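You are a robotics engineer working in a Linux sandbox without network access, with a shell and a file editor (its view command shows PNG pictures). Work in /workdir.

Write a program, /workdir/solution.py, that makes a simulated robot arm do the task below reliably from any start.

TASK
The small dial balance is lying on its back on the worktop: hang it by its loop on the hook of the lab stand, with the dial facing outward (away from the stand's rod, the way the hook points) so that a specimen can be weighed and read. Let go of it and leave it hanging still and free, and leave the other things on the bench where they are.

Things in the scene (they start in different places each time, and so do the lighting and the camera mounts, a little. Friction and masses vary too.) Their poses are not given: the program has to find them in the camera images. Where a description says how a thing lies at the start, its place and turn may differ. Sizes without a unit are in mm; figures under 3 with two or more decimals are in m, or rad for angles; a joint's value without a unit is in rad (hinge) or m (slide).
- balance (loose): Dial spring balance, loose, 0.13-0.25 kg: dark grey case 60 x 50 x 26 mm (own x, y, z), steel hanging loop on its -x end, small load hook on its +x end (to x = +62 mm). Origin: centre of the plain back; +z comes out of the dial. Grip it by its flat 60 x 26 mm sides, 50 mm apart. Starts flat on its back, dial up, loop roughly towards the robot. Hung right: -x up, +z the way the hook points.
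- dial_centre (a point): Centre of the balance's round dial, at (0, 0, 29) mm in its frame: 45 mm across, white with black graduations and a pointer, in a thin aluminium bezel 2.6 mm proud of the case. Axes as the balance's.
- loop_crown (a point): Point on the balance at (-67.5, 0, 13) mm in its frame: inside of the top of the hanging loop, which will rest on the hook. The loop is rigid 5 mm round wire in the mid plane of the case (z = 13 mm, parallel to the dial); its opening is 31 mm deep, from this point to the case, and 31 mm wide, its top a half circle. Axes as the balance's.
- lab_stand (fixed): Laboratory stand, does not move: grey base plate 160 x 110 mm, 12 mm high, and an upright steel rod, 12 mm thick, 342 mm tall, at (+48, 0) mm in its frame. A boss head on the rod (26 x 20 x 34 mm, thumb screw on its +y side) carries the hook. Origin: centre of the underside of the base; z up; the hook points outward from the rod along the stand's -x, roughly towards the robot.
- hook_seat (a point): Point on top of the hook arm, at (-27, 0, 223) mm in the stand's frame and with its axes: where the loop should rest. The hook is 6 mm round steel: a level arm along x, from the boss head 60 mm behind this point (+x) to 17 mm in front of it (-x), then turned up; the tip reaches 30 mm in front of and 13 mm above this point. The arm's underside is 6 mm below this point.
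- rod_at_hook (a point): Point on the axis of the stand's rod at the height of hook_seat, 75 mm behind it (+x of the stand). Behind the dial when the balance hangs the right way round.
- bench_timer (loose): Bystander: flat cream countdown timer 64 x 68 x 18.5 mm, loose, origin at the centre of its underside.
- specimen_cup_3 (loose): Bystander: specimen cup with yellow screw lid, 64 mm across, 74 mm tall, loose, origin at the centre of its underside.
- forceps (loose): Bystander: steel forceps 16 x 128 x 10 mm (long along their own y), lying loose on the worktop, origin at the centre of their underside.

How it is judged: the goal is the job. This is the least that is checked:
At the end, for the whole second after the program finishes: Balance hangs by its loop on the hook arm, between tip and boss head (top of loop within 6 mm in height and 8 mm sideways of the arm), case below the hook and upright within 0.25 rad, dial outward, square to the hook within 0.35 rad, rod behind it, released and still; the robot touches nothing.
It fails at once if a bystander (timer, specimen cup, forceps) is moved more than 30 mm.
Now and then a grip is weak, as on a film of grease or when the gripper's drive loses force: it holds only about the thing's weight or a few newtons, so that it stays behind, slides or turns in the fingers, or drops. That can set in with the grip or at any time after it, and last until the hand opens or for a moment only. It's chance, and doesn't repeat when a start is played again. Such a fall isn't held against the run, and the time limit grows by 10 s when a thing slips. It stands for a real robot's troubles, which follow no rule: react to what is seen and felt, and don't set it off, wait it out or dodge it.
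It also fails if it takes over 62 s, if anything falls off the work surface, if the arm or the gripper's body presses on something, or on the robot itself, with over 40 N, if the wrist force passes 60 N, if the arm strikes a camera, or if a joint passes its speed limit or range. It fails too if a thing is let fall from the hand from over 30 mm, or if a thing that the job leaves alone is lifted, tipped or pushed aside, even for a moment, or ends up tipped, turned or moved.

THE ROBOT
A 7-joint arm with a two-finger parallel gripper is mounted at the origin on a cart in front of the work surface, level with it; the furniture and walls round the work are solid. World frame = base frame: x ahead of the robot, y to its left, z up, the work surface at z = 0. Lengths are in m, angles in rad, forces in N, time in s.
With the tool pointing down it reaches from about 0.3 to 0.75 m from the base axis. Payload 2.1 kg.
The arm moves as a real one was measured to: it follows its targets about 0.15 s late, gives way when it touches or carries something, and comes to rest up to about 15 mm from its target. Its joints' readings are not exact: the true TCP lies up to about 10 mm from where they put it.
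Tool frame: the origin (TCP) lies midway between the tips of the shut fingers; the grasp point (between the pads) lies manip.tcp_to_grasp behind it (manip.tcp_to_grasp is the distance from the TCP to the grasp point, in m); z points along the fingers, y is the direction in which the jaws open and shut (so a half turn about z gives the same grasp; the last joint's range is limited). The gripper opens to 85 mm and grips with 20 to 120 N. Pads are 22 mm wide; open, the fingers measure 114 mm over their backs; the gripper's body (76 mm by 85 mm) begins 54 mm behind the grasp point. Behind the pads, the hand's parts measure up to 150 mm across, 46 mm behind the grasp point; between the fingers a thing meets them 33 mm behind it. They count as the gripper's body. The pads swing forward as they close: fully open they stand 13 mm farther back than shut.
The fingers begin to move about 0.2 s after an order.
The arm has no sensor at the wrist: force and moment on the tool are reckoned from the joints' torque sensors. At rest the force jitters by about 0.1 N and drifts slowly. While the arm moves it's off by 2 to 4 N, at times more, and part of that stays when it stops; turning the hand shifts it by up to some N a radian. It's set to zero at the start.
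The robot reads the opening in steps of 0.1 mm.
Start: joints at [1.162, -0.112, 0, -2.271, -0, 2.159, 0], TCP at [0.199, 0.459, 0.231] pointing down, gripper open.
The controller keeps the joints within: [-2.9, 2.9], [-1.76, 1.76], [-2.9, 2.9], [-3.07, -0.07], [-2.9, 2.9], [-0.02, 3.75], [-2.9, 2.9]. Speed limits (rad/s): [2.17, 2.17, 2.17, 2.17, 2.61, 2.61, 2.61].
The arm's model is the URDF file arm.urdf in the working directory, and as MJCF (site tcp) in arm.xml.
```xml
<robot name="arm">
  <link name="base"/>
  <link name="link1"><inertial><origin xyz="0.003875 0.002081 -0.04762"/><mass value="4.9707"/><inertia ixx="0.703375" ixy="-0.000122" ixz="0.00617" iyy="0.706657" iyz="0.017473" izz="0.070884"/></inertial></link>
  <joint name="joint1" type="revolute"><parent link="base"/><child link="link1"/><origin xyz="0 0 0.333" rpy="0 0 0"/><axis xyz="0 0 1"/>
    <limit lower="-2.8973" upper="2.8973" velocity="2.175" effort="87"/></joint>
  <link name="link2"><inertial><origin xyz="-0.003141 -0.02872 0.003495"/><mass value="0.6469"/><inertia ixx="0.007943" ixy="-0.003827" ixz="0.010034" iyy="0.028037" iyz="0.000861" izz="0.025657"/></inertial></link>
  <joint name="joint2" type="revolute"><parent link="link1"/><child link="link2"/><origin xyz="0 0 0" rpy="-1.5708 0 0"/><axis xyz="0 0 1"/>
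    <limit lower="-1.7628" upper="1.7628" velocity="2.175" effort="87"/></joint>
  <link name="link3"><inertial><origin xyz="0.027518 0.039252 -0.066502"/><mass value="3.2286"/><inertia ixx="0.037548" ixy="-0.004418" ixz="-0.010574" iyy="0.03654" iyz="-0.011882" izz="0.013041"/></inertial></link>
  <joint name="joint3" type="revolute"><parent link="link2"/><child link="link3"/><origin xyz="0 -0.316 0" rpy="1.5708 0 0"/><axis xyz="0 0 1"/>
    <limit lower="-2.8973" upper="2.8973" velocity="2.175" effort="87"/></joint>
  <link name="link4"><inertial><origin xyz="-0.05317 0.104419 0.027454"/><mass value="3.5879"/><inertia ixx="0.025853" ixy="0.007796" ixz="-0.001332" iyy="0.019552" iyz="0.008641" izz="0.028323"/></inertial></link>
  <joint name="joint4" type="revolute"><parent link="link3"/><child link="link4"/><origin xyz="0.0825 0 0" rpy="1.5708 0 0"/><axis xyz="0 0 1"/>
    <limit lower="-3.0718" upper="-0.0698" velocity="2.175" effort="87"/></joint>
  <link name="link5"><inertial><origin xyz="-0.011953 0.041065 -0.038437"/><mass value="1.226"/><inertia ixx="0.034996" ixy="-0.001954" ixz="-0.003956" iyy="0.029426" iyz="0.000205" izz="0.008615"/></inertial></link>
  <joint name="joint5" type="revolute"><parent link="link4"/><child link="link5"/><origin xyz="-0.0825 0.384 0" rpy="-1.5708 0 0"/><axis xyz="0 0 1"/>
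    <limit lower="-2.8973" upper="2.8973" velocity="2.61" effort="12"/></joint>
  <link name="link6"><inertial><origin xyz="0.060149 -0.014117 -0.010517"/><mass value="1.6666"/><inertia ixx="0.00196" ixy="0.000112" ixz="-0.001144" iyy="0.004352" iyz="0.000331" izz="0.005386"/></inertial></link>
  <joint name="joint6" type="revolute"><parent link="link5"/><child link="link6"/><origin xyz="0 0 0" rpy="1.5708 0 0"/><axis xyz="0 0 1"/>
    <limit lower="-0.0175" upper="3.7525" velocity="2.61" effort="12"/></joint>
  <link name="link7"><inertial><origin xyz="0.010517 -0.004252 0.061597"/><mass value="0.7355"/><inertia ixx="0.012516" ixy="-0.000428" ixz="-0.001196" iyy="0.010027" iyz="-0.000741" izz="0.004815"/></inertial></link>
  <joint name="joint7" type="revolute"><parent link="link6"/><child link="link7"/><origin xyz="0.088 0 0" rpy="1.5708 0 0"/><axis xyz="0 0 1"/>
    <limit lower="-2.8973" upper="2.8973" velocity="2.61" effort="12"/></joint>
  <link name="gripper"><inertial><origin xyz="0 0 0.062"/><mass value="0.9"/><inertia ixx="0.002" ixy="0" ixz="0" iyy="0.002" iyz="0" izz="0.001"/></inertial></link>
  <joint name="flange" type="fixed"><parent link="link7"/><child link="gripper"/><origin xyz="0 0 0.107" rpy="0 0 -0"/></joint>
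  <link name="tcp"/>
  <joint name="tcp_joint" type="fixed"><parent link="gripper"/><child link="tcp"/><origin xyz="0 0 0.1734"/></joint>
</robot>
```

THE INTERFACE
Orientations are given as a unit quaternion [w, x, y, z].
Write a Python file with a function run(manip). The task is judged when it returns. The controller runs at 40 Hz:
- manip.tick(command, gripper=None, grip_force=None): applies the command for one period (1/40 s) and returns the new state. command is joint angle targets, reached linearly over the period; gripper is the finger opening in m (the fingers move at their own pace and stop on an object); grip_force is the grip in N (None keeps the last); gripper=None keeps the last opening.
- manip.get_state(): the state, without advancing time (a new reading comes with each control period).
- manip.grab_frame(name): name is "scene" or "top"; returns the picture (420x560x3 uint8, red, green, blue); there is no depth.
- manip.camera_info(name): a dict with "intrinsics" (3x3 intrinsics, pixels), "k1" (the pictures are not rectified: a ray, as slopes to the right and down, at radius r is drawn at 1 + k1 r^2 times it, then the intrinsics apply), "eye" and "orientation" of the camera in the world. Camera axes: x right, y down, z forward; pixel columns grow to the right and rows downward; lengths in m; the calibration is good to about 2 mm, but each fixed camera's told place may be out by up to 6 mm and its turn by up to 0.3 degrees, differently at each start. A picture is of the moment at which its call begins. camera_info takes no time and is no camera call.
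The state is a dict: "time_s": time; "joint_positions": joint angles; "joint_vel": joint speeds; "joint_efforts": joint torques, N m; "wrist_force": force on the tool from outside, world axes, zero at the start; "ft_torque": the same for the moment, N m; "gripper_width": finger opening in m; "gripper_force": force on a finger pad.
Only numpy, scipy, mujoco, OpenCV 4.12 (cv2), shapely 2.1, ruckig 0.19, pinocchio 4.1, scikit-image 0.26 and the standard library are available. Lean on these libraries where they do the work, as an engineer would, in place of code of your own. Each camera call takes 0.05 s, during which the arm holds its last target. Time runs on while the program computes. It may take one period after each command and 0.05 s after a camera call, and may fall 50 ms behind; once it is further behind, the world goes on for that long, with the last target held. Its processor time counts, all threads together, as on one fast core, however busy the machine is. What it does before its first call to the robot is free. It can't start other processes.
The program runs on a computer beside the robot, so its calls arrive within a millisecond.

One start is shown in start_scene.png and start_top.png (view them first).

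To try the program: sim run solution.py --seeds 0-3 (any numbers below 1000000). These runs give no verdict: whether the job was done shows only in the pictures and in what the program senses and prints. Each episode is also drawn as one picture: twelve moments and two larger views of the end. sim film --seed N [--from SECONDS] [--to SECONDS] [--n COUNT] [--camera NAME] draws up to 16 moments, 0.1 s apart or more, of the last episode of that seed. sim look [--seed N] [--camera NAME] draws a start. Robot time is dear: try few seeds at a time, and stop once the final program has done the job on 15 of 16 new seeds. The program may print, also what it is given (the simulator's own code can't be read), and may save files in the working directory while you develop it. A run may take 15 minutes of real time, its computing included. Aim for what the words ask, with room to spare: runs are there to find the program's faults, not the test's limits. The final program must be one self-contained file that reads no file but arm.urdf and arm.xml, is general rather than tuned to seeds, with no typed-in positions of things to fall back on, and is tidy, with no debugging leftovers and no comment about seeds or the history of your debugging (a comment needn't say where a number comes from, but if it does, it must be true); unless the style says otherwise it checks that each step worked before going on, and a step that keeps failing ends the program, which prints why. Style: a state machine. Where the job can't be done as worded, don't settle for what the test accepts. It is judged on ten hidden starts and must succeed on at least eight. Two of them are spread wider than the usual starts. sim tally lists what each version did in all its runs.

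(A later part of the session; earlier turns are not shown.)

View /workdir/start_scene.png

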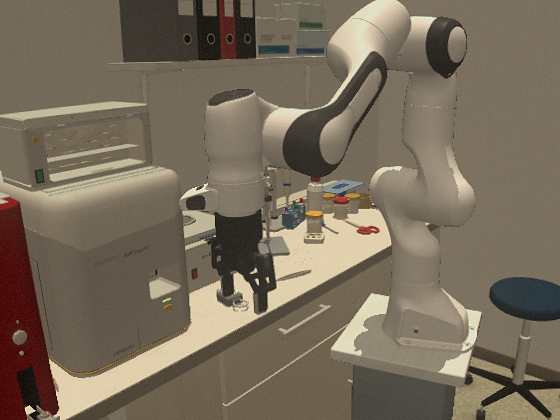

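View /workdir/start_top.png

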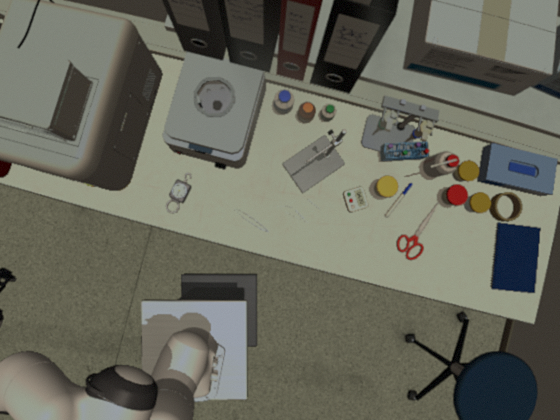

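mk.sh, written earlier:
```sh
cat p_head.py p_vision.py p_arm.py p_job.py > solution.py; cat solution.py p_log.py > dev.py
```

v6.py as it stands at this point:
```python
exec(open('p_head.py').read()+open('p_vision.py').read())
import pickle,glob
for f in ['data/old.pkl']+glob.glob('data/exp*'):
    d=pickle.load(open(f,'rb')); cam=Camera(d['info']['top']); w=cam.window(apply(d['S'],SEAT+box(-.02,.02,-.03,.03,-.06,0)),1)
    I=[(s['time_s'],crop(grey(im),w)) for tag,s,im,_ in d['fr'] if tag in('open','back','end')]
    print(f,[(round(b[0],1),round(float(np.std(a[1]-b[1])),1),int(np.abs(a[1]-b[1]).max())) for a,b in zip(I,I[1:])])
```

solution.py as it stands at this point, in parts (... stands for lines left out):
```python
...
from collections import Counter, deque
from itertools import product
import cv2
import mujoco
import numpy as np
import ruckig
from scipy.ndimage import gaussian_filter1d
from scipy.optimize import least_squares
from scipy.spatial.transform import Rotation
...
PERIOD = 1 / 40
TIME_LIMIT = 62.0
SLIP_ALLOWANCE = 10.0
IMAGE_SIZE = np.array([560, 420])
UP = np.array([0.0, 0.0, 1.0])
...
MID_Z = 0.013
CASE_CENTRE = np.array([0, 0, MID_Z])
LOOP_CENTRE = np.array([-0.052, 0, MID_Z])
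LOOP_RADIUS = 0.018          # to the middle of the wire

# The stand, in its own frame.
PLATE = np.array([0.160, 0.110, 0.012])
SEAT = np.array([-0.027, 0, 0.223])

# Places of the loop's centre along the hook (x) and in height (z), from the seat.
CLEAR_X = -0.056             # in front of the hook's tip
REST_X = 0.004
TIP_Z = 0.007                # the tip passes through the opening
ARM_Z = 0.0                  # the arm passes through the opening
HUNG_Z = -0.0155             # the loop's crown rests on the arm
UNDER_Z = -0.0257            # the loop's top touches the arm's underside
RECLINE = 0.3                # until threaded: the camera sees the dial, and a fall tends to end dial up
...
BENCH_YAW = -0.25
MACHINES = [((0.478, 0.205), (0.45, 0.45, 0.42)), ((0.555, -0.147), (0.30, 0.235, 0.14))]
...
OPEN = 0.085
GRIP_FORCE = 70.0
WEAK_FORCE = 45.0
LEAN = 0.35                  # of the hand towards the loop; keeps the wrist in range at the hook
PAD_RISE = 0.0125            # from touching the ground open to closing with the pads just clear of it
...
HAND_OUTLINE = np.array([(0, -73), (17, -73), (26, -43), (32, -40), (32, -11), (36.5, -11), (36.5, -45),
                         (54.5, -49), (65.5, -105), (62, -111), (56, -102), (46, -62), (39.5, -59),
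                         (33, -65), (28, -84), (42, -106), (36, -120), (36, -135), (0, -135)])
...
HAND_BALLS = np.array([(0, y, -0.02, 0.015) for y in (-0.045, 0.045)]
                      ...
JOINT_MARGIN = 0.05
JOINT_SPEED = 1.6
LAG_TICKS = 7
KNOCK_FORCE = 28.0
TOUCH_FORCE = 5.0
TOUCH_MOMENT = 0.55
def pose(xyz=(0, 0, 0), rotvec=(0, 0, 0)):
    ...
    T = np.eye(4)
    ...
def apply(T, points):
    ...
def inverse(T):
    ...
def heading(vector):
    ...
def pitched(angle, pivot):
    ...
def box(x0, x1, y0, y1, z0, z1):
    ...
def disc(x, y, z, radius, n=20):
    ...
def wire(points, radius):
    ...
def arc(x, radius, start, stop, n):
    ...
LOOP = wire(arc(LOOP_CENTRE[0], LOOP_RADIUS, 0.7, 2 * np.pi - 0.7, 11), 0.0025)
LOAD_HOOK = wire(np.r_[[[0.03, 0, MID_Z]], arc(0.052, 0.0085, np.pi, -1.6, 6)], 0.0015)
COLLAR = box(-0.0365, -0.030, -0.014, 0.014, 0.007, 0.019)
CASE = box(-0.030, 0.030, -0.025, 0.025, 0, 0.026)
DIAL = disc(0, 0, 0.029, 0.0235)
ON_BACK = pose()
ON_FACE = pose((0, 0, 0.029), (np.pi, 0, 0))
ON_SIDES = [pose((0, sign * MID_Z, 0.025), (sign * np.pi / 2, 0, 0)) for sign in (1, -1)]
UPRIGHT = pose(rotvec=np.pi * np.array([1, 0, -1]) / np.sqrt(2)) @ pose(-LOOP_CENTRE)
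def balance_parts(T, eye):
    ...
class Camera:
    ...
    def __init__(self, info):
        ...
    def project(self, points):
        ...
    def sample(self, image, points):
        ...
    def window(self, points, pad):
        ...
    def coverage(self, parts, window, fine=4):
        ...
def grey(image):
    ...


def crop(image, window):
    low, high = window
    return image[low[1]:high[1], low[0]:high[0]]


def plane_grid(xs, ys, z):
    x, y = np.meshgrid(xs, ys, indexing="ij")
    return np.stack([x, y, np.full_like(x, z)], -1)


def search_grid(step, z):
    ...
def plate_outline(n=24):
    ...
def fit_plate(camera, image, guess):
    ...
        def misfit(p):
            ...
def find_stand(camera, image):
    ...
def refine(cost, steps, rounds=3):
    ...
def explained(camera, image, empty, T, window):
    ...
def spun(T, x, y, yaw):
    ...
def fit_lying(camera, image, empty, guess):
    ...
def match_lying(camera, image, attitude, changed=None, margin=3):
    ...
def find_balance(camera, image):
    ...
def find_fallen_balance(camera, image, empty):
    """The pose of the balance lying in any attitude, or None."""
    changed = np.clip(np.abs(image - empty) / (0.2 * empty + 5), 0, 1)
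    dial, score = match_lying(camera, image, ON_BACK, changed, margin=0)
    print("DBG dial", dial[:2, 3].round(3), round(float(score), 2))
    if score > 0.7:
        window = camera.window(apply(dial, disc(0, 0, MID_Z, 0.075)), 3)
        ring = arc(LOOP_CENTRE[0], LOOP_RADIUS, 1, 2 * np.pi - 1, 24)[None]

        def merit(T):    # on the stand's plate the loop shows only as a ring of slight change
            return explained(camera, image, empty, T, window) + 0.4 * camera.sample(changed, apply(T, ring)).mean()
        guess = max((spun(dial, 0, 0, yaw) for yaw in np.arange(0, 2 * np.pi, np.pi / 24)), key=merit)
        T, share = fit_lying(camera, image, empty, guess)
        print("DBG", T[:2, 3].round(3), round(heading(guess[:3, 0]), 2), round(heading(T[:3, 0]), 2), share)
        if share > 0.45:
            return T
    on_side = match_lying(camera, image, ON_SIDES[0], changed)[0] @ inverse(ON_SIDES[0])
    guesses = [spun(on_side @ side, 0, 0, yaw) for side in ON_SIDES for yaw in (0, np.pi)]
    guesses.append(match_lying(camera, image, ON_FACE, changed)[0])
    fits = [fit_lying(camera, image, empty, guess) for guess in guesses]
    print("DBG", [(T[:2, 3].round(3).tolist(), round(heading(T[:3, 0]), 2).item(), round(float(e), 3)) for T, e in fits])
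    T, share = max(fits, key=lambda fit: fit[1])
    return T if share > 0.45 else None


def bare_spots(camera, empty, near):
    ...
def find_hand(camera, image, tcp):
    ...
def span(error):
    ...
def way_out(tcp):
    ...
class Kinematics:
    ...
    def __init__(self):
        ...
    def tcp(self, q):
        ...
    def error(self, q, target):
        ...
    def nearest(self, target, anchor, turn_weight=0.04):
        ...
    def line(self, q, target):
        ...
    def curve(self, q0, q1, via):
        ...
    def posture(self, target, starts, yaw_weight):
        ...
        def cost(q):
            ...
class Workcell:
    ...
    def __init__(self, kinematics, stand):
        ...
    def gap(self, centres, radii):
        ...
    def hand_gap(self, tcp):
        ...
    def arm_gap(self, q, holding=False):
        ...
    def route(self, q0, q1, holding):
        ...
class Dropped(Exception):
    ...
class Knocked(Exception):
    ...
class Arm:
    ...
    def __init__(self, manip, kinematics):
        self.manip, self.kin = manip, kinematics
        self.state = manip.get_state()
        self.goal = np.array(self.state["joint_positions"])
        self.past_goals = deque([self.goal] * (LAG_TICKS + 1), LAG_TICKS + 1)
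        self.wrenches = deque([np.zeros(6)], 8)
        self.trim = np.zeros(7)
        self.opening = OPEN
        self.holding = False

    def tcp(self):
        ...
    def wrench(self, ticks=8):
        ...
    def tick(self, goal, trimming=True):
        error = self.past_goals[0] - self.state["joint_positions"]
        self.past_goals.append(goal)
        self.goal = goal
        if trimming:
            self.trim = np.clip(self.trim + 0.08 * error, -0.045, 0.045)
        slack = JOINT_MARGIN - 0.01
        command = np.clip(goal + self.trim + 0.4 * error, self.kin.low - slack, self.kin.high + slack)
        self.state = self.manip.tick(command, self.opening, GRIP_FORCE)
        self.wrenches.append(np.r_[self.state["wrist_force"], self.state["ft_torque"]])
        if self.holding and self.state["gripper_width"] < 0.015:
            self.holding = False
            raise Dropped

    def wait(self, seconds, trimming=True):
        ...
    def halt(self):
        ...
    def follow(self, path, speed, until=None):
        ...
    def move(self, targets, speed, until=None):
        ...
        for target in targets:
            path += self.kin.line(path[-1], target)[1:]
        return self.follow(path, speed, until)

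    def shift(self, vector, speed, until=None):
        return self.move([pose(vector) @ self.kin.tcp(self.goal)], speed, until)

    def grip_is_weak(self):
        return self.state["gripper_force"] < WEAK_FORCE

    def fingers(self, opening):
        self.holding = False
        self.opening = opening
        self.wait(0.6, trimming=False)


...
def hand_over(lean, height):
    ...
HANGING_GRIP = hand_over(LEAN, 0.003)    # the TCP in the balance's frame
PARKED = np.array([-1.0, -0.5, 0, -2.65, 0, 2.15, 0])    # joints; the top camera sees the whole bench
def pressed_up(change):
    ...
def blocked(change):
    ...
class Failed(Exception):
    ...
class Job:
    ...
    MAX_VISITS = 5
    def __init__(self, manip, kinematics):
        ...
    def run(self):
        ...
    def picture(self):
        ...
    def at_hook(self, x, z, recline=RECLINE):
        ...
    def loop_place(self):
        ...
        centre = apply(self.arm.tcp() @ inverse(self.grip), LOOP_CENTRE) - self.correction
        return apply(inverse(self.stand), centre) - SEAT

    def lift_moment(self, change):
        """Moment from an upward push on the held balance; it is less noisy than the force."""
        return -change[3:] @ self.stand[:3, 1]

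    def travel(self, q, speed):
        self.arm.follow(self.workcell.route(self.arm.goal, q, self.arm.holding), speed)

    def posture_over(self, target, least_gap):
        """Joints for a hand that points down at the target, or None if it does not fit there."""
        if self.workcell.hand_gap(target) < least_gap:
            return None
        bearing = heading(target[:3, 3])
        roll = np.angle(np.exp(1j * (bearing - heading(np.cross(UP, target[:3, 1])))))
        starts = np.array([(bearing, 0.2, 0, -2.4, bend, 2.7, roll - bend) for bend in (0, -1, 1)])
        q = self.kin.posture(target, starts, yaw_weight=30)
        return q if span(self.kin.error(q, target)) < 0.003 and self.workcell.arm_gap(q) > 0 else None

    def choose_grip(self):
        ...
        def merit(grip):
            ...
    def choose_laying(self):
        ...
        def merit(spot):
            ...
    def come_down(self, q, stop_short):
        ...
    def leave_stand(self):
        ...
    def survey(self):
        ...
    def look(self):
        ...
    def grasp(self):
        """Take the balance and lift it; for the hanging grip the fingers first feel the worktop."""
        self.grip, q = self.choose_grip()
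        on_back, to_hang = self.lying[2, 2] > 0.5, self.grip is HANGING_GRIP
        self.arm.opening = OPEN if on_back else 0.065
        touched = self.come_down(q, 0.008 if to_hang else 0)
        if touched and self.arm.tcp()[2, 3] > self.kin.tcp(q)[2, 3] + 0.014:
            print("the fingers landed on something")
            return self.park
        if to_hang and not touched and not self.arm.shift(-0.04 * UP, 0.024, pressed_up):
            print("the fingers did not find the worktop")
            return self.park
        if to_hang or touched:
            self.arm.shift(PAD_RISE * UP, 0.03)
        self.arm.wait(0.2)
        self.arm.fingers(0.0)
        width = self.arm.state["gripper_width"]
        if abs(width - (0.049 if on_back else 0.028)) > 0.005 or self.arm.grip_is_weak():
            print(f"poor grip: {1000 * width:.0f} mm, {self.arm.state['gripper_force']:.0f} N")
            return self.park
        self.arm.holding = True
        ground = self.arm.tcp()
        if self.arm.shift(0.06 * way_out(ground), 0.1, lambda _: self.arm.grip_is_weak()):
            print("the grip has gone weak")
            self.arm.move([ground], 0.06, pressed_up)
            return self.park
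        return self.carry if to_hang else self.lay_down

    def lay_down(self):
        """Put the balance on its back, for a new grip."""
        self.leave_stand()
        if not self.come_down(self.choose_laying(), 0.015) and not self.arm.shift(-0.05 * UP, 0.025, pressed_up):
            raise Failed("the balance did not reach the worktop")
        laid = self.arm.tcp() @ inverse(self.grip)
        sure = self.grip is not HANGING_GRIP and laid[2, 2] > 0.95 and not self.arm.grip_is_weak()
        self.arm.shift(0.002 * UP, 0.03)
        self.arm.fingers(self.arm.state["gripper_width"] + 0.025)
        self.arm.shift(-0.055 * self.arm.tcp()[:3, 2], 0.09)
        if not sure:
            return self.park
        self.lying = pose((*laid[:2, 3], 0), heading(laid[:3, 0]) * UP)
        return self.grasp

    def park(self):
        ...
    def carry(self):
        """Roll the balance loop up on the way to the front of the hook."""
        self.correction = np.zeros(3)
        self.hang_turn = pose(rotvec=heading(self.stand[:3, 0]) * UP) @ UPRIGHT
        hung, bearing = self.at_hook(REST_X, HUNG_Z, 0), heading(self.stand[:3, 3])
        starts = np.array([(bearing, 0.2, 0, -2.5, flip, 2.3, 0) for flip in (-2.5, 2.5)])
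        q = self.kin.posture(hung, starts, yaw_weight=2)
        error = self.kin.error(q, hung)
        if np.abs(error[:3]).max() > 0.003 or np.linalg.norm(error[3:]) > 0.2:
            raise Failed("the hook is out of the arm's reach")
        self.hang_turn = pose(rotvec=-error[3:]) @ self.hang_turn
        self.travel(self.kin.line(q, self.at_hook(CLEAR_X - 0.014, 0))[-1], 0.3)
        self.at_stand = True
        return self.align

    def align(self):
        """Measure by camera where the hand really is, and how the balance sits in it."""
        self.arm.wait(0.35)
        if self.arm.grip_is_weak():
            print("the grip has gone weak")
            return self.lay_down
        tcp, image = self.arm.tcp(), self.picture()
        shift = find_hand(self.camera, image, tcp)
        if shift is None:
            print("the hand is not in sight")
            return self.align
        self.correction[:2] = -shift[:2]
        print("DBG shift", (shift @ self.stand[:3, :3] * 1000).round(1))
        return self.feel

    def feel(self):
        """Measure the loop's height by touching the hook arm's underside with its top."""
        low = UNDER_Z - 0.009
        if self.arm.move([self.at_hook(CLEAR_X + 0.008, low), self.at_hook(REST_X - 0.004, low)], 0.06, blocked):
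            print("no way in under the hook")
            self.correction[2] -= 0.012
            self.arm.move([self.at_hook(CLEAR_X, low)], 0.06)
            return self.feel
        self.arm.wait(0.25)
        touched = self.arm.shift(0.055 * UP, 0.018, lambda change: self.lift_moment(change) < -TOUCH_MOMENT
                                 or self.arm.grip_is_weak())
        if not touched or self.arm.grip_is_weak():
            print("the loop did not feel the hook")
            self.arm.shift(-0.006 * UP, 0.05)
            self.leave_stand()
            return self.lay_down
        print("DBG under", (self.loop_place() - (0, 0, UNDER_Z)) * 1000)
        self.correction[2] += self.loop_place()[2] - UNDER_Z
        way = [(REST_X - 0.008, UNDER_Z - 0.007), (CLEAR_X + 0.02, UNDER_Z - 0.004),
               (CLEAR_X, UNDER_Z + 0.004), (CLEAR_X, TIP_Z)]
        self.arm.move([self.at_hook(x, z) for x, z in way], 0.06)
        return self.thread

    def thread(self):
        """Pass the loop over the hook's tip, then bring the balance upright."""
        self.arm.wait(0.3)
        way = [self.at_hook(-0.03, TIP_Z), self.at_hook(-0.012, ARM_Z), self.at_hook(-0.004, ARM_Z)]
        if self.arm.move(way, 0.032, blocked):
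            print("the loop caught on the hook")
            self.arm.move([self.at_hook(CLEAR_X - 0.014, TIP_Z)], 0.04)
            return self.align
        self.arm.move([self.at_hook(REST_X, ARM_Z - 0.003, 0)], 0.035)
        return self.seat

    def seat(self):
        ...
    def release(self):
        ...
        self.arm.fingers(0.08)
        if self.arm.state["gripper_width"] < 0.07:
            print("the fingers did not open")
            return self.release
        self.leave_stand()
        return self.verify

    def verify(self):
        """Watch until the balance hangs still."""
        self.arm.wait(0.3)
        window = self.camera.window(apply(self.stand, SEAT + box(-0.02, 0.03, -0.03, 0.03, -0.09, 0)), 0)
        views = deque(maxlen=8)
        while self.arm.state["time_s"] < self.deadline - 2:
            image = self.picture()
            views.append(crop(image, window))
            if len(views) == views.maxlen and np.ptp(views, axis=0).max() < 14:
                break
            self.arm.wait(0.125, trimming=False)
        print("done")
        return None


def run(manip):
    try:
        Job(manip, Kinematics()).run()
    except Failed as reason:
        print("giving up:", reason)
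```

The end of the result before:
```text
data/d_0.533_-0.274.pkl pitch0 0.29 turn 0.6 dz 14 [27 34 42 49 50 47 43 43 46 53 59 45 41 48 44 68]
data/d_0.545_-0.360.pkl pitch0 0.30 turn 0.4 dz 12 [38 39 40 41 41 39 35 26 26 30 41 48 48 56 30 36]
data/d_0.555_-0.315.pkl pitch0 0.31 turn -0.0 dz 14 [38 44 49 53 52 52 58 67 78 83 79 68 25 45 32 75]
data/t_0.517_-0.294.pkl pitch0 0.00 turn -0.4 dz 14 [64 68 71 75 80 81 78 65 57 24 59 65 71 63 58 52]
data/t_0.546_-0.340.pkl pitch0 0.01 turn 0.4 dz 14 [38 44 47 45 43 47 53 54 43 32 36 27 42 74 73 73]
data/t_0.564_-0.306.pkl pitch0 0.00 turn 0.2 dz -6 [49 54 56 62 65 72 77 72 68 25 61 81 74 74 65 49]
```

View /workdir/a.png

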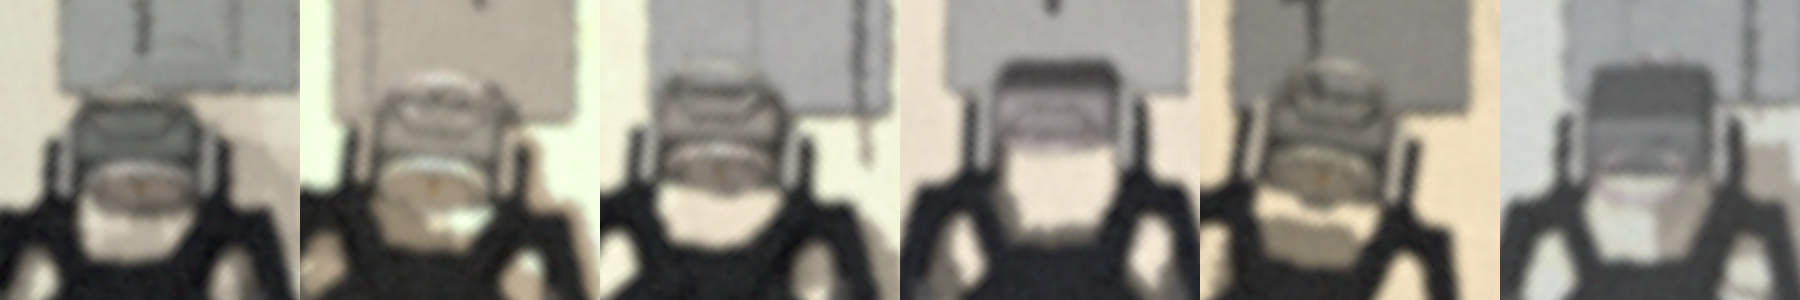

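```bash
cd /workdir; cat > t5.py <<'E'
from solution import *
import pickle,glob,time,sys,os
K=Kinematics()
def make(camera,image,empty,T):
    strip=apply(T,CASE_CENTRE+box(0,0,-.021,.021,0,0))[:,None]+np.array([-.034,.06])[:,None]*np.cross(UP,T[:3,1])
    strip=strip.reshape(-1,3); window=camera.window(strip,1)
    core=camera.coverage([(0,[strip])],window)[...,1]>.5
    seen,ground=crop(image,window)[core],crop(empty,window)[core]
    core[core]=seen>1.7*np.percentile(crop(image,camera.window(strip,25)),3)
    seen,ground=crop(image,window)[core],crop(empty,window)[core]
    tau=.06*ground
    def cost(X):
        parts=balance_parts(X,camera.eye); sh=camera.coverage(parts,window)[core]
        out=sh[:,0]
        A=sh[:,1:]; g=ground.copy(); pen=0
        for _ in range(2):
            w=1-out
            s=np.linalg.solve((A.T*w)@A+.5*np.eye(A.shape[1]),(A.T*w)@(seen-out*g)+.5*np.median(seen))
            r=seen-A@s
            gs=np.clip(r/np.maximum(out,.05),.45*ground,.7*ground)
            e0=(r-out*ground)**2; e1=(r-out*gs)**2+out*tau**2
            g=np.where(e0<e1,ground,gs)
        return np.log1p(np.minimum(e0,e1)/tau**2).mean()
    return cost
L=[]
for f in sorted(glob.glob('data/'+sys.argv[1]+'_*')):
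    d=pickle.load(open(f,'rb')); cam=Camera(d['info']['top']); empty=find_balance(cam,grey(d['fr'][0][2]))[1]
    for tag,s,im,G in d['fr']:
        if tag!='align': continue
        tcp=K.tcp(s['joint_positions']); g=grey(im); sh=find_hand(cam,g,tcp)
        if sh is None: continue
        T=pose(sh-(0,0,.006))@tcp@inverse(HANGING_GRIP); c=make(cam,g,empty,T)
        ps=np.arange(-.9,.91,.1); ds=np.arange(-.010,.0061,.002)
        R=np.array([[c(T@pose((0,0,dz))@pitched(p,CASE_CENTRE)) for dz in ds] for p in ps]); i,k=np.unravel_index(R.argmin(),R.shape)
        print(f[5:],'p0 %.2f'%np.arcsin(T[2,2]),'turn %4.1f dz %3.0f'%(ps[i],ds[k]*1e3),' '.join('%3d'%x for x in R.min(1)*100))
        gr=apply(d['S'],SEAT+(-.085,0,-.04)+plane_grid(np.linspace(.06,-.06,300),np.linspace(.06,-.06,300),0))
        L.append(cv2.convertScaleAbs(cam.sample(im,gr)[...,::-1],alpha=1.4))
while len(L)%6:L.append(L[0]*0)
cv2.imwrite('a.png',np.vstack([np.hstack(L[i:i+6]) for i in range(0,len(L),6)]))
E
OMP_NUM_THREADS=1 python3 t5.py '[dtr]'
```

```text
d_0.533_-0.274.pkl p0 0.29 turn  0.4 dz  -8  68  65  62  57  54  54  59  65  60  51  50  50  49  45  47  50  53  59  65
d_0.545_-0.360.pkl p0 0.30 turn  0.1 dz   6  64  63  60  53  48  49  51  59  59  55  45  48  49  46  47  50  49  53  56
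d_0.555_-0.315.pkl p0 0.31 turn  0.4 dz -10  82  80  76  71  59  57  68  74  75  71  54  52  53  51  53  54  60  74  77
r_0.488_-0.257.pkl p0 -0.01 turn  0.1 dz   0  56  53  52  51  51  48  47  44  42  42  38  42  46  51  54  55  60  65  67
r_0.517_-0.294.pkl p0 0.00 turn -0.0 dz   2  63  56  56  50  37  45  50  33  29  28  28  31  32  38  63  70  64  62  67
r_0.533_-0.274.pkl p0 -0.00 turn  0.1 dz   0  71  67  55  52  56  61  64  53  51  44  44  44  49  61  77  80  86  88  88
r_0.543_-0.302.pkl p0 -0.00 turn  0.1 dz   0  71  71  73  68  65  66  61  53  45  46  42  47  50  54  62  67  73  80  83
r_0.545_-0.360.pkl p0 0.00 turn  0.3 dz -10  64  62  60  56  49  53  56  54  49  47  46  41  38  52  58  64  72  74  75
r_0.546_-0.340.pkl p0 0.01 turn  0.2 dz   0 114 108 104  92  85  83  75  65  52  51  54  44  52  67  86  91  91  88  83
r_0.555_-0.315.pkl p0 0.00 turn  0.3 dz -10  94  87  85  77  68  68  68  63  59  63  60  54  49  71  81  86  83  84  90
r_0.559_-0.343.pkl p0 -0.00 turn  0.1 dz  -2  62  63  58  50  45  47  63  58  52  45  42  44  42  48  72  79  86  95 102
r_0.563_-0.364.pkl p0 -0.00 turn -0.0 dz  -2  62  62  63  59  56  54  54  50  44  37  42  37  44  50  52  56  58  60  62
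r_0.564_-0.306.pkl p0 0.00 turn -0.0 dz   2  57  54  50  49  41  45  51  49  43  33  37  34  37  43  59  71  64  63  74
t_0.517_-0.294.pkl p0 0.00 turn  0.2 dz   2  92  91  77  50  52  67  64  49  35  35  27  23  37  78  93  92  84  81  87
t_0.546_-0.340.pkl p0 0.01 turn  0.4 dz   6  75  67  67  68  68  67  61  52  55  56  53  56  54  52  62  67  65  71  77
t_0.564_-0.306.pkl p0 0.00 turn -0.8 dz -10  37  29  38  44  41  43  37  36  38  37  38  37  37  35  40  43  44  37  38
```

```bash
cd /workdir; python3 - <<'E'
s=open('p_head.py').read().replace("CLEAR_X = -0.056 ","CLEAR_X = -0.062 ")
open('p_head.py','w').write(s)
s=open('p_arm.py').read()
s=s.replace('''    def grip_is_weak(self):
        return self.state["gripper_force"] < WEAK_FORCE

''','')
s=s.replace('''        self.holding = False

    def tcp(''','''        self.holding = False
        self.grip_weakened = False    # at any moment since the fingers closed

    def tcp(''')
s=s.replace('''        if self.holding and self.state["gripper_width"] < 0.015:
            self.holding = False
            raise Dropped
''','''        if self.holding:
            self.grip_weakened |= self.state["gripper_force"] < WEAK_FORCE
            if self.state["gripper_width"] < 0.015:
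                self.holding = False
                raise Dropped
''')
s=s.replace('''        self.holding = False
        self.opening = opening''','''        self.holding = self.grip_weakened = False
        self.opening = opening''')
open('p_arm.py','w').write(s)
s=open('p_vision.py').read()
s=s.replace("    changed = np.clip(np.abs(image - empty) / (0.2 * empty + 5), 0, 1)\n","    changed = change_map(image, empty)\n")
s=s.replace('''def plane_grid(''','''def change_map(image, empty):
    """Per pixel, from 0 (as in the empty scene) to 1 (clearly different)."""
    return np.clip(np.abs(image - empty) / (0.2 * empty + 5), 0, 1)


def plane_grid(''')
open('p_vision.py','w').write(s)
s=open('p_job.py').read()
s=s.replace(""" > 0.005 or self.arm.grip_is_weak():""",""" > 0.005 or self.arm.state["gripper_force"] < WEAK_FORCE:""")
s=s.replace("lambda _: self.arm.grip_is_weak()):","self.weakened):").replace("not self.arm.grip_is_weak()","not self.weakened()")
s=s.replace('''    def travel(self, q, speed):
        self.arm.follow(self.workcell.route(self.arm.goal, q, self.arm.holding), speed)
''','''    def weakened(self, _change=None):
        return self.arm.grip_weakened

    def travel(self, q, speed, until=None):
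        return self.arm.follow(self.workcell.route(self.arm.goal, q, self.arm.holding), speed, until)
''')
s=s.replace('''        self.travel(self.kin.line(q, self.at_hook(CLEAR_X - 0.014, 0))[-1], 0.3)
''','''        if self.travel(self.kin.line(q, self.at_hook(CLEAR_X - 0.008, 0))[-1], 0.3, self.weakened):
            print("the grip has gone weak")
            self.arm.wait(0.4)
            return self.lay_down
''').replace("CLEAR_X - 0.014","CLEAR_X - 0.008")
s=s.replace("where the hand really is, and how the balance sits in it.","how far the hand is from where the joints put it.")
s=s.replace("        if self.arm.grip_is_weak():\n","        if self.weakened():\n")
a=s.index("        touched = self.arm.shift(0.055"); b=s.index('        print("DBG under"')
s=s[:a]+'''        touched = self.arm.shift(0.034 * UP, 0.02,
                                 lambda change: self.lift_moment(change) < -TOUCH_MOMENT or self.weakened())
        if not touched or self.weakened():
            print("the grip has gone weak" if self.weakened() else "the balance has moved in the fingers")
            self.arm.shift(-0.008 * UP, 0.05)
            return self.lay_down
'''+s[b:]
s=s.replace('''        return q if span(self.kin.error(q, target)) < 0.003 and self.workcell.arm_gap(q) > 0 else None''','''        way_up = self.kin.line(q, pose(0.06 * way_out(target)) @ target)
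        fits = min(self.workcell.arm_gap(step) for step in way_up[::4]) > 0
        return q if fits and span(self.kin.error(q, target)) < 0.003 else None''')
a=s.index("    def verify("); b=s.index("def run(manip)")
s=s[:a]+'''    def verify(self):
        """Check by camera that the balance is on the hook, and watch until it is still."""
        self.arm.wait(0.2)
        hung = self.stand @ pose(SEAT + (REST_X, 0, HUNG_Z)) @ UPRIGHT
        top_end = apply(hung, plane_grid([-0.03], np.linspace(-0.024, 0.024, 17), 0)
                        + np.linspace(0, 0.026, 9)[:, None, None] * UP)
        if self.camera.sample(change_map(self.picture(), self.empty), top_end).mean() < 0.25:
            print("the balance is not on the hook")
            return self.park
        window = self.camera.window(apply(hung, CASE), 3)
        views = deque(maxlen=8)
        while self.arm.state["time_s"] < self.deadline - 1.8:
            views.append(crop(self.picture(), window))
            if len(views) == views.maxlen and np.ptp(views, axis=0).max() < 14:
                print("the balance hangs still on the hook")
                return None
            self.arm.wait(0.125, trimming=False)
        raise Failed("the balance is on the hook, but time ran out before it was seen to be still")


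'''+s[b:]
open('p_job.py','w').write(s)
E
sh mk.sh; grep -n grip_is_weak solution.py; cat > t6.py <<'E'
from solution import *
import pickle,glob
for f in sorted(glob.glob('data/[rd]_*')+glob.glob('data/exp*')):
    d=pickle.load(open(f,'rb')); cam=Camera(d['info']['top']); fr=[x for x in d['fr'] if x[0] in('verify','end','look')]
    if not fr: continue
    hung=d['S']@pose(SEAT+(REST_X,0,HUNG_Z))@UPRIGHT
    P=apply(hung, plane_grid([-0.03], np.linspace(-0.024, 0.024, 17), 0)+ np.linspace(0, 0.026, 9)[:, None, None] * UP)
    g=np.array([s['gripper_force'] for q,s in d['rows']]); g=g[g>60][12:-3]
    print(f,fr[0][0],cam.sample(change_map(grey(fr[0][2]),grey(d['fr'][0][2])),P).mean().round(2),np.ptp(g).round(1) if len(g) else '')
E
python3 t6.py
```

```text
data/d_0.533_-0.274.pkl look 0.48 0.2
data/d_0.545_-0.360.pkl look 0.45 10.8
data/d_0.555_-0.315.pkl verify 0.61 1.1
data/exp_0.546.pkl end 0.08 2.4
data/exp_0.589.pkl end 0.61 1.6
data/r_0.488_-0.257.pkl look 0.0 0.5
data/r_0.511_-0.416.pkl look 0.0 
data/r_0.517_-0.294.pkl look 0.0 0.5
data/r_0.533_-0.274.pkl look 0.0 0.4
data/r_0.543_-0.302.pkl look 0.0 0.9
data/r_0.545_-0.360.pkl look 0.0 0.4
data/r_0.546_-0.340.pkl look 0.0 0.4
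data/r_0.555_-0.315.pkl look 0.0 0.8
data/r_0.559_-0.343.pkl look 0.0 3.7
data/r_0.563_-0.364.pkl look 0.0 0.6
data/r_0.564_-0.306.pkl look 0.0 0.3
```

```bash
cd /workdir; sed -i "s/for x in d\['fr'\] if/for x in d['fr'][1:] if/" t6.py; python3 t6.py | cut -c6-; (cat dev.py h_drop.py; echo "WHEN={488:1.3,533:3.0,545:5.5,555:9.5}") > e.py; sim run e.py --seeds 5,7,8,9 | grep -v -E "printed"
```

```text
d_0.533_-0.274.pkl look 0.48 0.2
d_0.545_-0.360.pkl look 0.45 10.8
d_0.555_-0.315.pkl verify 0.61 1.1
exp_0.546.pkl end 0.08 2.4
exp_0.589.pkl end 0.61 1.6
r_0.488_-0.257.pkl verify 0.61 0.5
r_0.511_-0.416.pkl look 0.1 
r_0.517_-0.294.pkl verify 0.65 0.5
r_0.533_-0.274.pkl verify 0.8 0.4
r_0.543_-0.302.pkl verify 0.76 0.9
r_0.545_-0.360.pkl verify 0.57 0.4
r_0.546_-0.340.pkl verify 0.57 0.4
r_0.555_-0.315.pkl verify 0.67 0.8
r_0.559_-0.343.pkl verify 0.78 3.7
r_0.563_-0.364.pkl verify 0.53 0.6
r_0.564_-0.306.pkl verify 0.7 0.3
seed 5: ran (54.24 s, 2.27 s of it while the program computed)
  peaks (forces smoothed over 0.04 s; joint_speed as a share of its limit): {'wrist_N': 13.96, 'joint_speed': 0.65}
      0.0 s  survey
      0.0 s  grasp
      9.7 s  carry
    the grip has gone weak
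     11.6 s  lay_down
    the balance slipped out of the fingers
     11.8 s  park
     14.2 s  look
    DBG dial [ 0.441 -0.234] 0.89
    DBG [ 0.44  -0.232] 1.9 1.85 0.8085696446269872
     14.2 s  grasp
     20.3 s  lay_down
     26.3 s  grasp
     35.5 s  carry
     37.9 s  align
    DBG shift [0. 0. 0.]
     38.3 s  feel
    DBG under [ 2.57780847  2.37296966 -2.66737291]
     43.5 s  thread
     47.5 s  seat
    DBG seat [ 4.91065368 -1.16352531  1.67774592]
     49.2 s  release
     51.4 s  verify
    the balance hangs still on the hook
    data/d_0.488_-0.257.pkl yaw -0.91 bal [ 0.452 -0.066  0.   ]
seed 7: ran (60.07 s, 2.04 s of it while the program computed)
  peaks (forces smoothed over 0.04 s; joint_speed as a share of its limit): {'wrist_N': 12.69, 'joint_speed': 0.64}
      0.0 s  survey
      0.0 s  grasp
      9.0 s  carry
     10.9 s  align
    DBG shift [-0.  2.  0.]
     11.2 s  feel
    the balance slipped out of the fingers
     12.8 s  park
     16.8 s  look
    DBG dial [ 0.519 -0.249] 0.85
    DBG [ 0.518 -0.25 ] 2.03 2.12 0.7679044914018924
     16.8 s  grasp
     23.2 s  lay_down
     31.5 s  grasp
     40.8 s  carry
     43.6 s  align
    DBG shift [-0.  2.  0.]
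     43.9 s  feel
    DBG under [2.88979305 3.27559181 0.43948167]
     49.2 s  thread
     53.2 s  seat
    DBG seat [ 5.16408415 -0.92414051 -0.7401296 ]
     55.0 s  release
     57.2 s  verify
    the balance hangs still on the hook
    data/d_0.533_-0.274.pkl yaw -0.93 bal [0.472 0.051 0.   ]
seed 8: ran (22.36 s, 1.86 s of it while the program computed)
  peaks (forces smoothed over 0.04 s; joint_speed as a share of its limit): {'wrist_N': 11.17, 'joint_speed': 0.63}
      0.0 s  survey
      0.0 s  grasp
      8.9 s  carry
     11.4 s  align
    DBG shift [2.2 0.8 0. ]
     11.7 s  feel
    the grip has gone weak
    the balance slipped out of the fingers
     15.2 s  park
     19.7 s  look
    DBG dial [ 0.489 -0.432] 0.55
    DBG [([0.572, -0.134], -1.09, 0.696), ([0.555, -0.152], 2.22, 0.673), ([0.553, -0.148], -0.97, 0.677), ([0.575, -0.137], 2.25, 0.664), ([0.491, -0.434], 2.28, 0.91)]
    giving up: the balance lies on its dial, and the program cannot turn it over
    data/d_0.545_-0.360.pkl yaw -0.66 bal [ 0.487 -0.139  0.   ]
seed 9: stopped at 62.00 s: out of time (62.0 s, 1.48 s of it while the program computed)
  peaks (forces smoothed over 0.04 s; joint_speed as a share of its limit): {'wrist_N': 13.64, 'joint_speed': 0.66}
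      0.0 s  survey
      0.0 s  grasp
      8.9 s  carry
     11.8 s  align
    DBG shift [4.6 8.7 0. ]
     12.1 s  feel
    DBG under [ 1.54463009  1.23461653 -0.47645353]
     17.4 s  thread
    the balance slipped out of the fingers
     19.2 s  park
     23.4 s  look
    DBG dial [ 0.534 -0.297] 0.88
    DBG [ 0.533 -0.296] 2.42 2.5 0.7189166722598503
     23.4 s  grasp
     29.3 s  lay_down
     36.3 s  grasp
     45.5 s  carry
     47.9 s  align
    DBG shift [4.5 8.7 0. ]
     48.2 s  feel
    DBG under [1.88649446 1.59707588 0.91911614]
     53.6 s  thread
     57.5 s  seat
    DBG seat [ 4.83255319 -0.74704556 -0.4211662 ]
     59.4 s  release
     61.5 s  verify
    data/d_0.555_-0.315.pkl yaw -0.66 bal [0.52  0.059 0.   ]
seed 5 drawn, picture: /workdir/pics/film_44_5.png
seed 7 drawn, picture: /workdir/pics/film_44_7.png
seed 8 drawn, picture: /workdir/pics/film_44_8.png
seed 9 drawn, picture: /workdir/pics/film_44_9.png
4 run
```

View /workdir/pics/film_44_7.png

```bash
cd /workdir; cat > h_turn.py <<'E'
TAG='u'
def HOOK(j):
    cg=j.choose_grip; k=lambda:int(round(j.stand[0,3]*1000)); n=[0]
    def choose():
        n[0]+=1
        if n[0]>1: return cg()
        turn={546:-.35,517:.3,564:.55}[k()]; print('staged turn',turn)
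        return HANGING_GRIP,j.posture_over(j.lying@hand_over(LEAN+turn,.003+.005*(turn>.4)),0)
    j.choose_grip=choose
E
cat dev.py h_turn.py > e.py; sim run e.py --seeds 1,3,6 | grep -v -E "printed|drawn"
cat > h_side.py <<'E'
TAG='d'
def HOOK(j):
    ca=j.carry; n=[0]; gr=j.grasp
    def carry():
        n[0]+=1
        if n[0]>1: return ca()
        roll=ROLL[int(round(j.stand[0,3]*1000))]
        T=pose((.47,-.02,.085),(0,0,-.6))@pose(rotvec=(roll,0,0))@UPRIGHT@pose(LOOP_CENTRE-CASE_CENTRE)@j.grip
        T=pose((0,0,.02))@T
        q=j.kin.posture(T,np.array([(0,.2,0,-2.5,-2.2,2.3,0)]),5); j.travel(q,.3); j.arm.wait(.3)
        j.arm.fingers(.085); j.arm.shift(.06*UP,.1); return j.park
    j.carry=carry
    def grasp():
        if n[0]==1 and j.lying[2,2]>.5 and 'side' not in n: print('landed on back, stop'); return None
        if n[0]: n.append('side')
        return gr()
    j.grasp=grasp
E
(cat dev.py h_side.py; echo "ROLL={543:.8,563:-.8,559:1.0}") > e.py; sim run e.py --seeds 4,10,12 | grep -v -E "printed"
```

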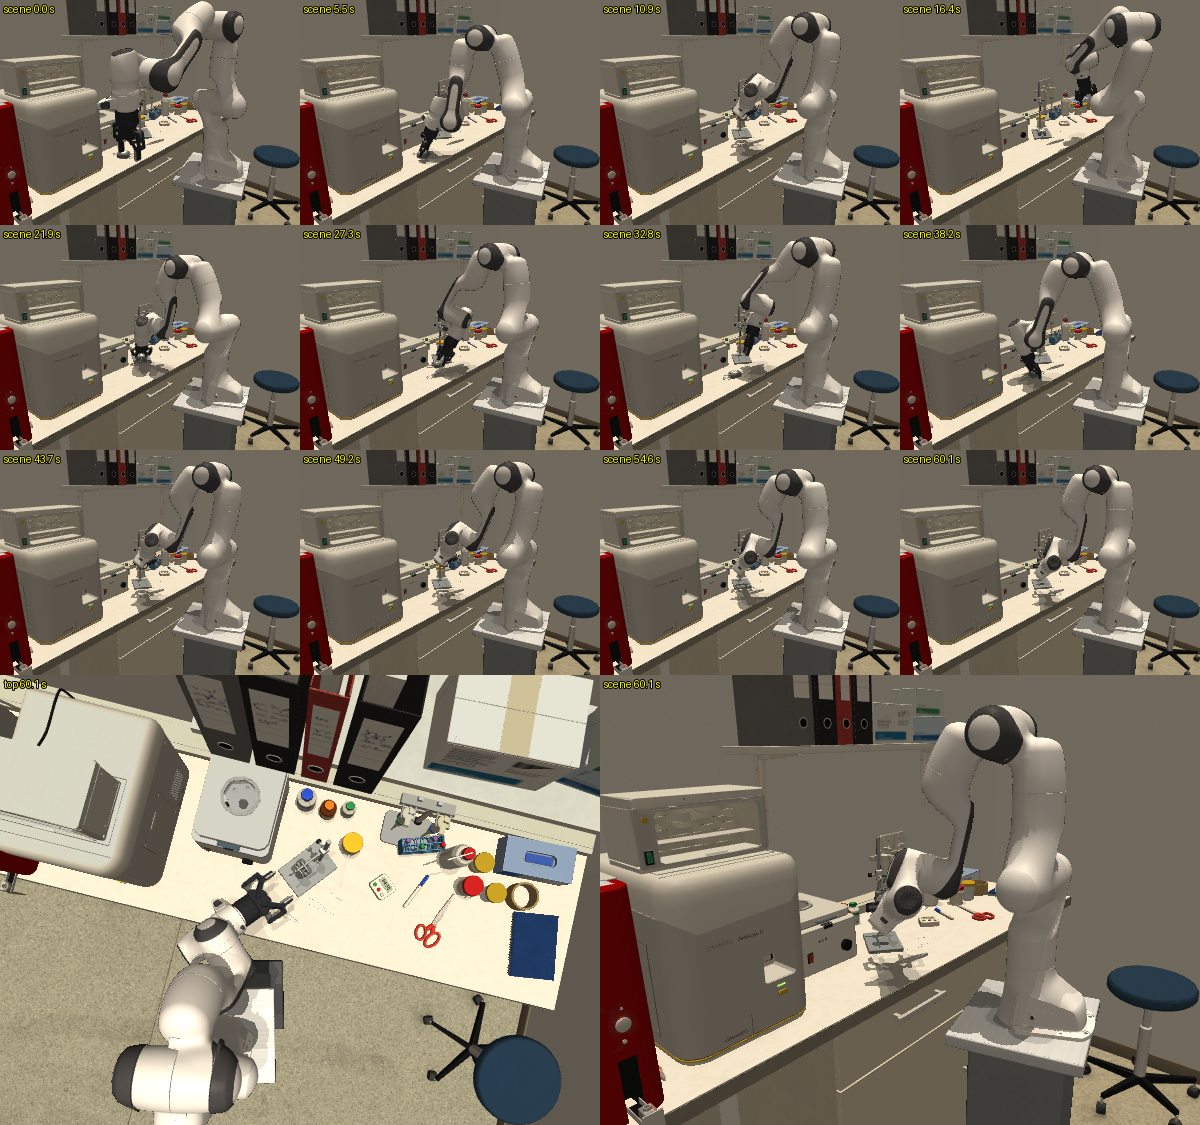

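```text
seed 1: ran (34.32 s, 0.74 s of it while the program computed)
  peaks (forces smoothed over 0.04 s; joint_speed as a share of its limit): {'wrist_N': 12.63, 'joint_speed': 0.63}
      0.0 s  survey
      0.0 s  grasp
    staged turn -0.35
      8.9 s  carry
     11.3 s  align
    DBG shift [-5.7  7.   0. ]
     11.7 s  feel
    DBG under [-1.19977695 -0.10111774 19.17064364]
     18.1 s  thread
     22.1 s  seat
    DBG seat [ 4.91221145 -0.25297066 -5.87494101]
     24.2 s  release
     26.4 s  verify
    the balance hangs still on the hook
    data/u_0.546_-0.340.pkl yaw -0.58 bal [0.492 0.034 0.   ]
seed 3: ran (32.27 s, 0.79 s of it while the program computed)
  peaks (forces smoothed over 0.04 s; joint_speed as a share of its limit): {'wrist_N': 17.66, 'joint_speed': 0.64}
      0.0 s  survey
      0.0 s  grasp
    staged turn 0.3
      8.5 s  carry
     11.2 s  align
    DBG shift [ 4.6 -1.1  0. ]
     11.5 s  feel
    DBG under [0.07949344 0.76872971 5.58106041]
     17.2 s  thread
     21.1 s  seat
    DBG seat [ 4.43381971 -0.31461138  5.07659804]
     22.5 s  release
     24.7 s  verify
    the balance hangs still on the hook
    data/u_0.517_-0.294.pkl yaw -0.75 bal [0.448 0.02  0.   ]
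seed 6: ran (32.31 s, 1.76 s of it while the program computed)
  peaks (forces smoothed over 0.04 s; joint_speed as a share of its limit): {'wrist_N': 7.74, 'joint_speed': 0.85}
      0.0 s  survey
      0.0 s  grasp
    staged turn 0.55
      9.9 s  carry
     13.9 s  align
    DBG shift [ 1.5 -0.1  0. ]
     14.2 s  feel
    DBG under [ 2.7514344   2.52841301 -2.17362284]
     19.5 s  thread
     23.5 s  seat
    DBG seat [ 5.50677122 -1.90319748  6.41667323]
     24.7 s  release
     27.0 s  verify
    the balance is not on the hook
     27.2 s  park
     30.0 s  look
    DBG dial [ 0.48 -0.21] 0.46
    DBG [([0.463, -0.19], 0.69, 0.528), ([0.476, -0.211], -2.75, 0.501), ([0.476, -0.211], 0.39, 0.504), ([0.463, -0.19], -2.45, 0.527), ([0.481, -0.212], -1.12, 0.94)]
    giving up: the balance lies on its dial, and the program cannot turn it over
    data/u_0.564_-0.306.pkl yaw -0.85 bal [0.531 0.072 0.   ]
3 run
seed 4: ran (18.04 s, 0.97 s of it while the program computed)
  peaks (forces smoothed over 0.04 s; joint_speed as a share of its limit): {'wrist_N': 13.7, 'joint_speed': 0.63}
      0.0 s  survey
      0.0 s  grasp
      8.7 s  carry
     13.5 s  park
     16.5 s  look
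    DBG dial [ 0.465 -0.06 ] 0.9
    DBG [ 0.465 -0.061] 1.18 1.21 0.9135258161434514
     16.5 s  grasp
    landed on back, stop
    data/d_0.559_-0.343.pkl yaw -1.01 bal [0.494 0.031 0.   ]
seed 10: ran (18.48 s, 1.68 s of it while the program computed)
  peaks (forces smoothed over 0.04 s; joint_speed as a share of its limit): {'wrist_N': 12.1, 'joint_speed': 0.77}
      0.0 s  survey
      0.0 s  grasp
      9.3 s  carry
     13.7 s  park
     16.2 s  look
    DBG dial [0.381 0.057] 0.41
    DBG [([0.38, 0.014], 1.5, 0.826), ([0.406, 0.01], -1.69, 0.819), ([0.406, 0.012], 1.5, 0.826), ([0.38, 0.014], -1.69, 0.819), ([0.376, 0.021], 3.13, 0.926)]
    giving up: the balance lies on its dial, and the program cannot turn it over
    data/d_0.563_-0.364.pkl yaw -0.98 bal [ 0.469 -0.196  0.   ]
seed 12: ran (17.96 s, 0.91 s of it while the program computed)
  peaks (forces smoothed over 0.04 s; joint_speed as a share of its limit): {'wrist_N': 14.85, 'joint_speed': 0.63}
      0.0 s  survey
      0.0 s  grasp
      8.7 s  carry
     13.5 s  park
     16.4 s  look
    DBG dial [ 0.468 -0.06 ] 0.9
    DBG [ 0.469 -0.061] 1.18 1.22 0.9167776921324509
     16.4 s  grasp
    landed on back, stop
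    data/d_0.543_-0.302.pkl yaw -0.96 bal [0.485 0.02  0.   ]
seed 4 drawn, picture: /workdir/pics/film_50_4.png
seed 10 drawn, picture: /workdir/pics/film_50_10.png
seed 12 drawn, picture: /workdir/pics/film_50_12.png
3 run
```

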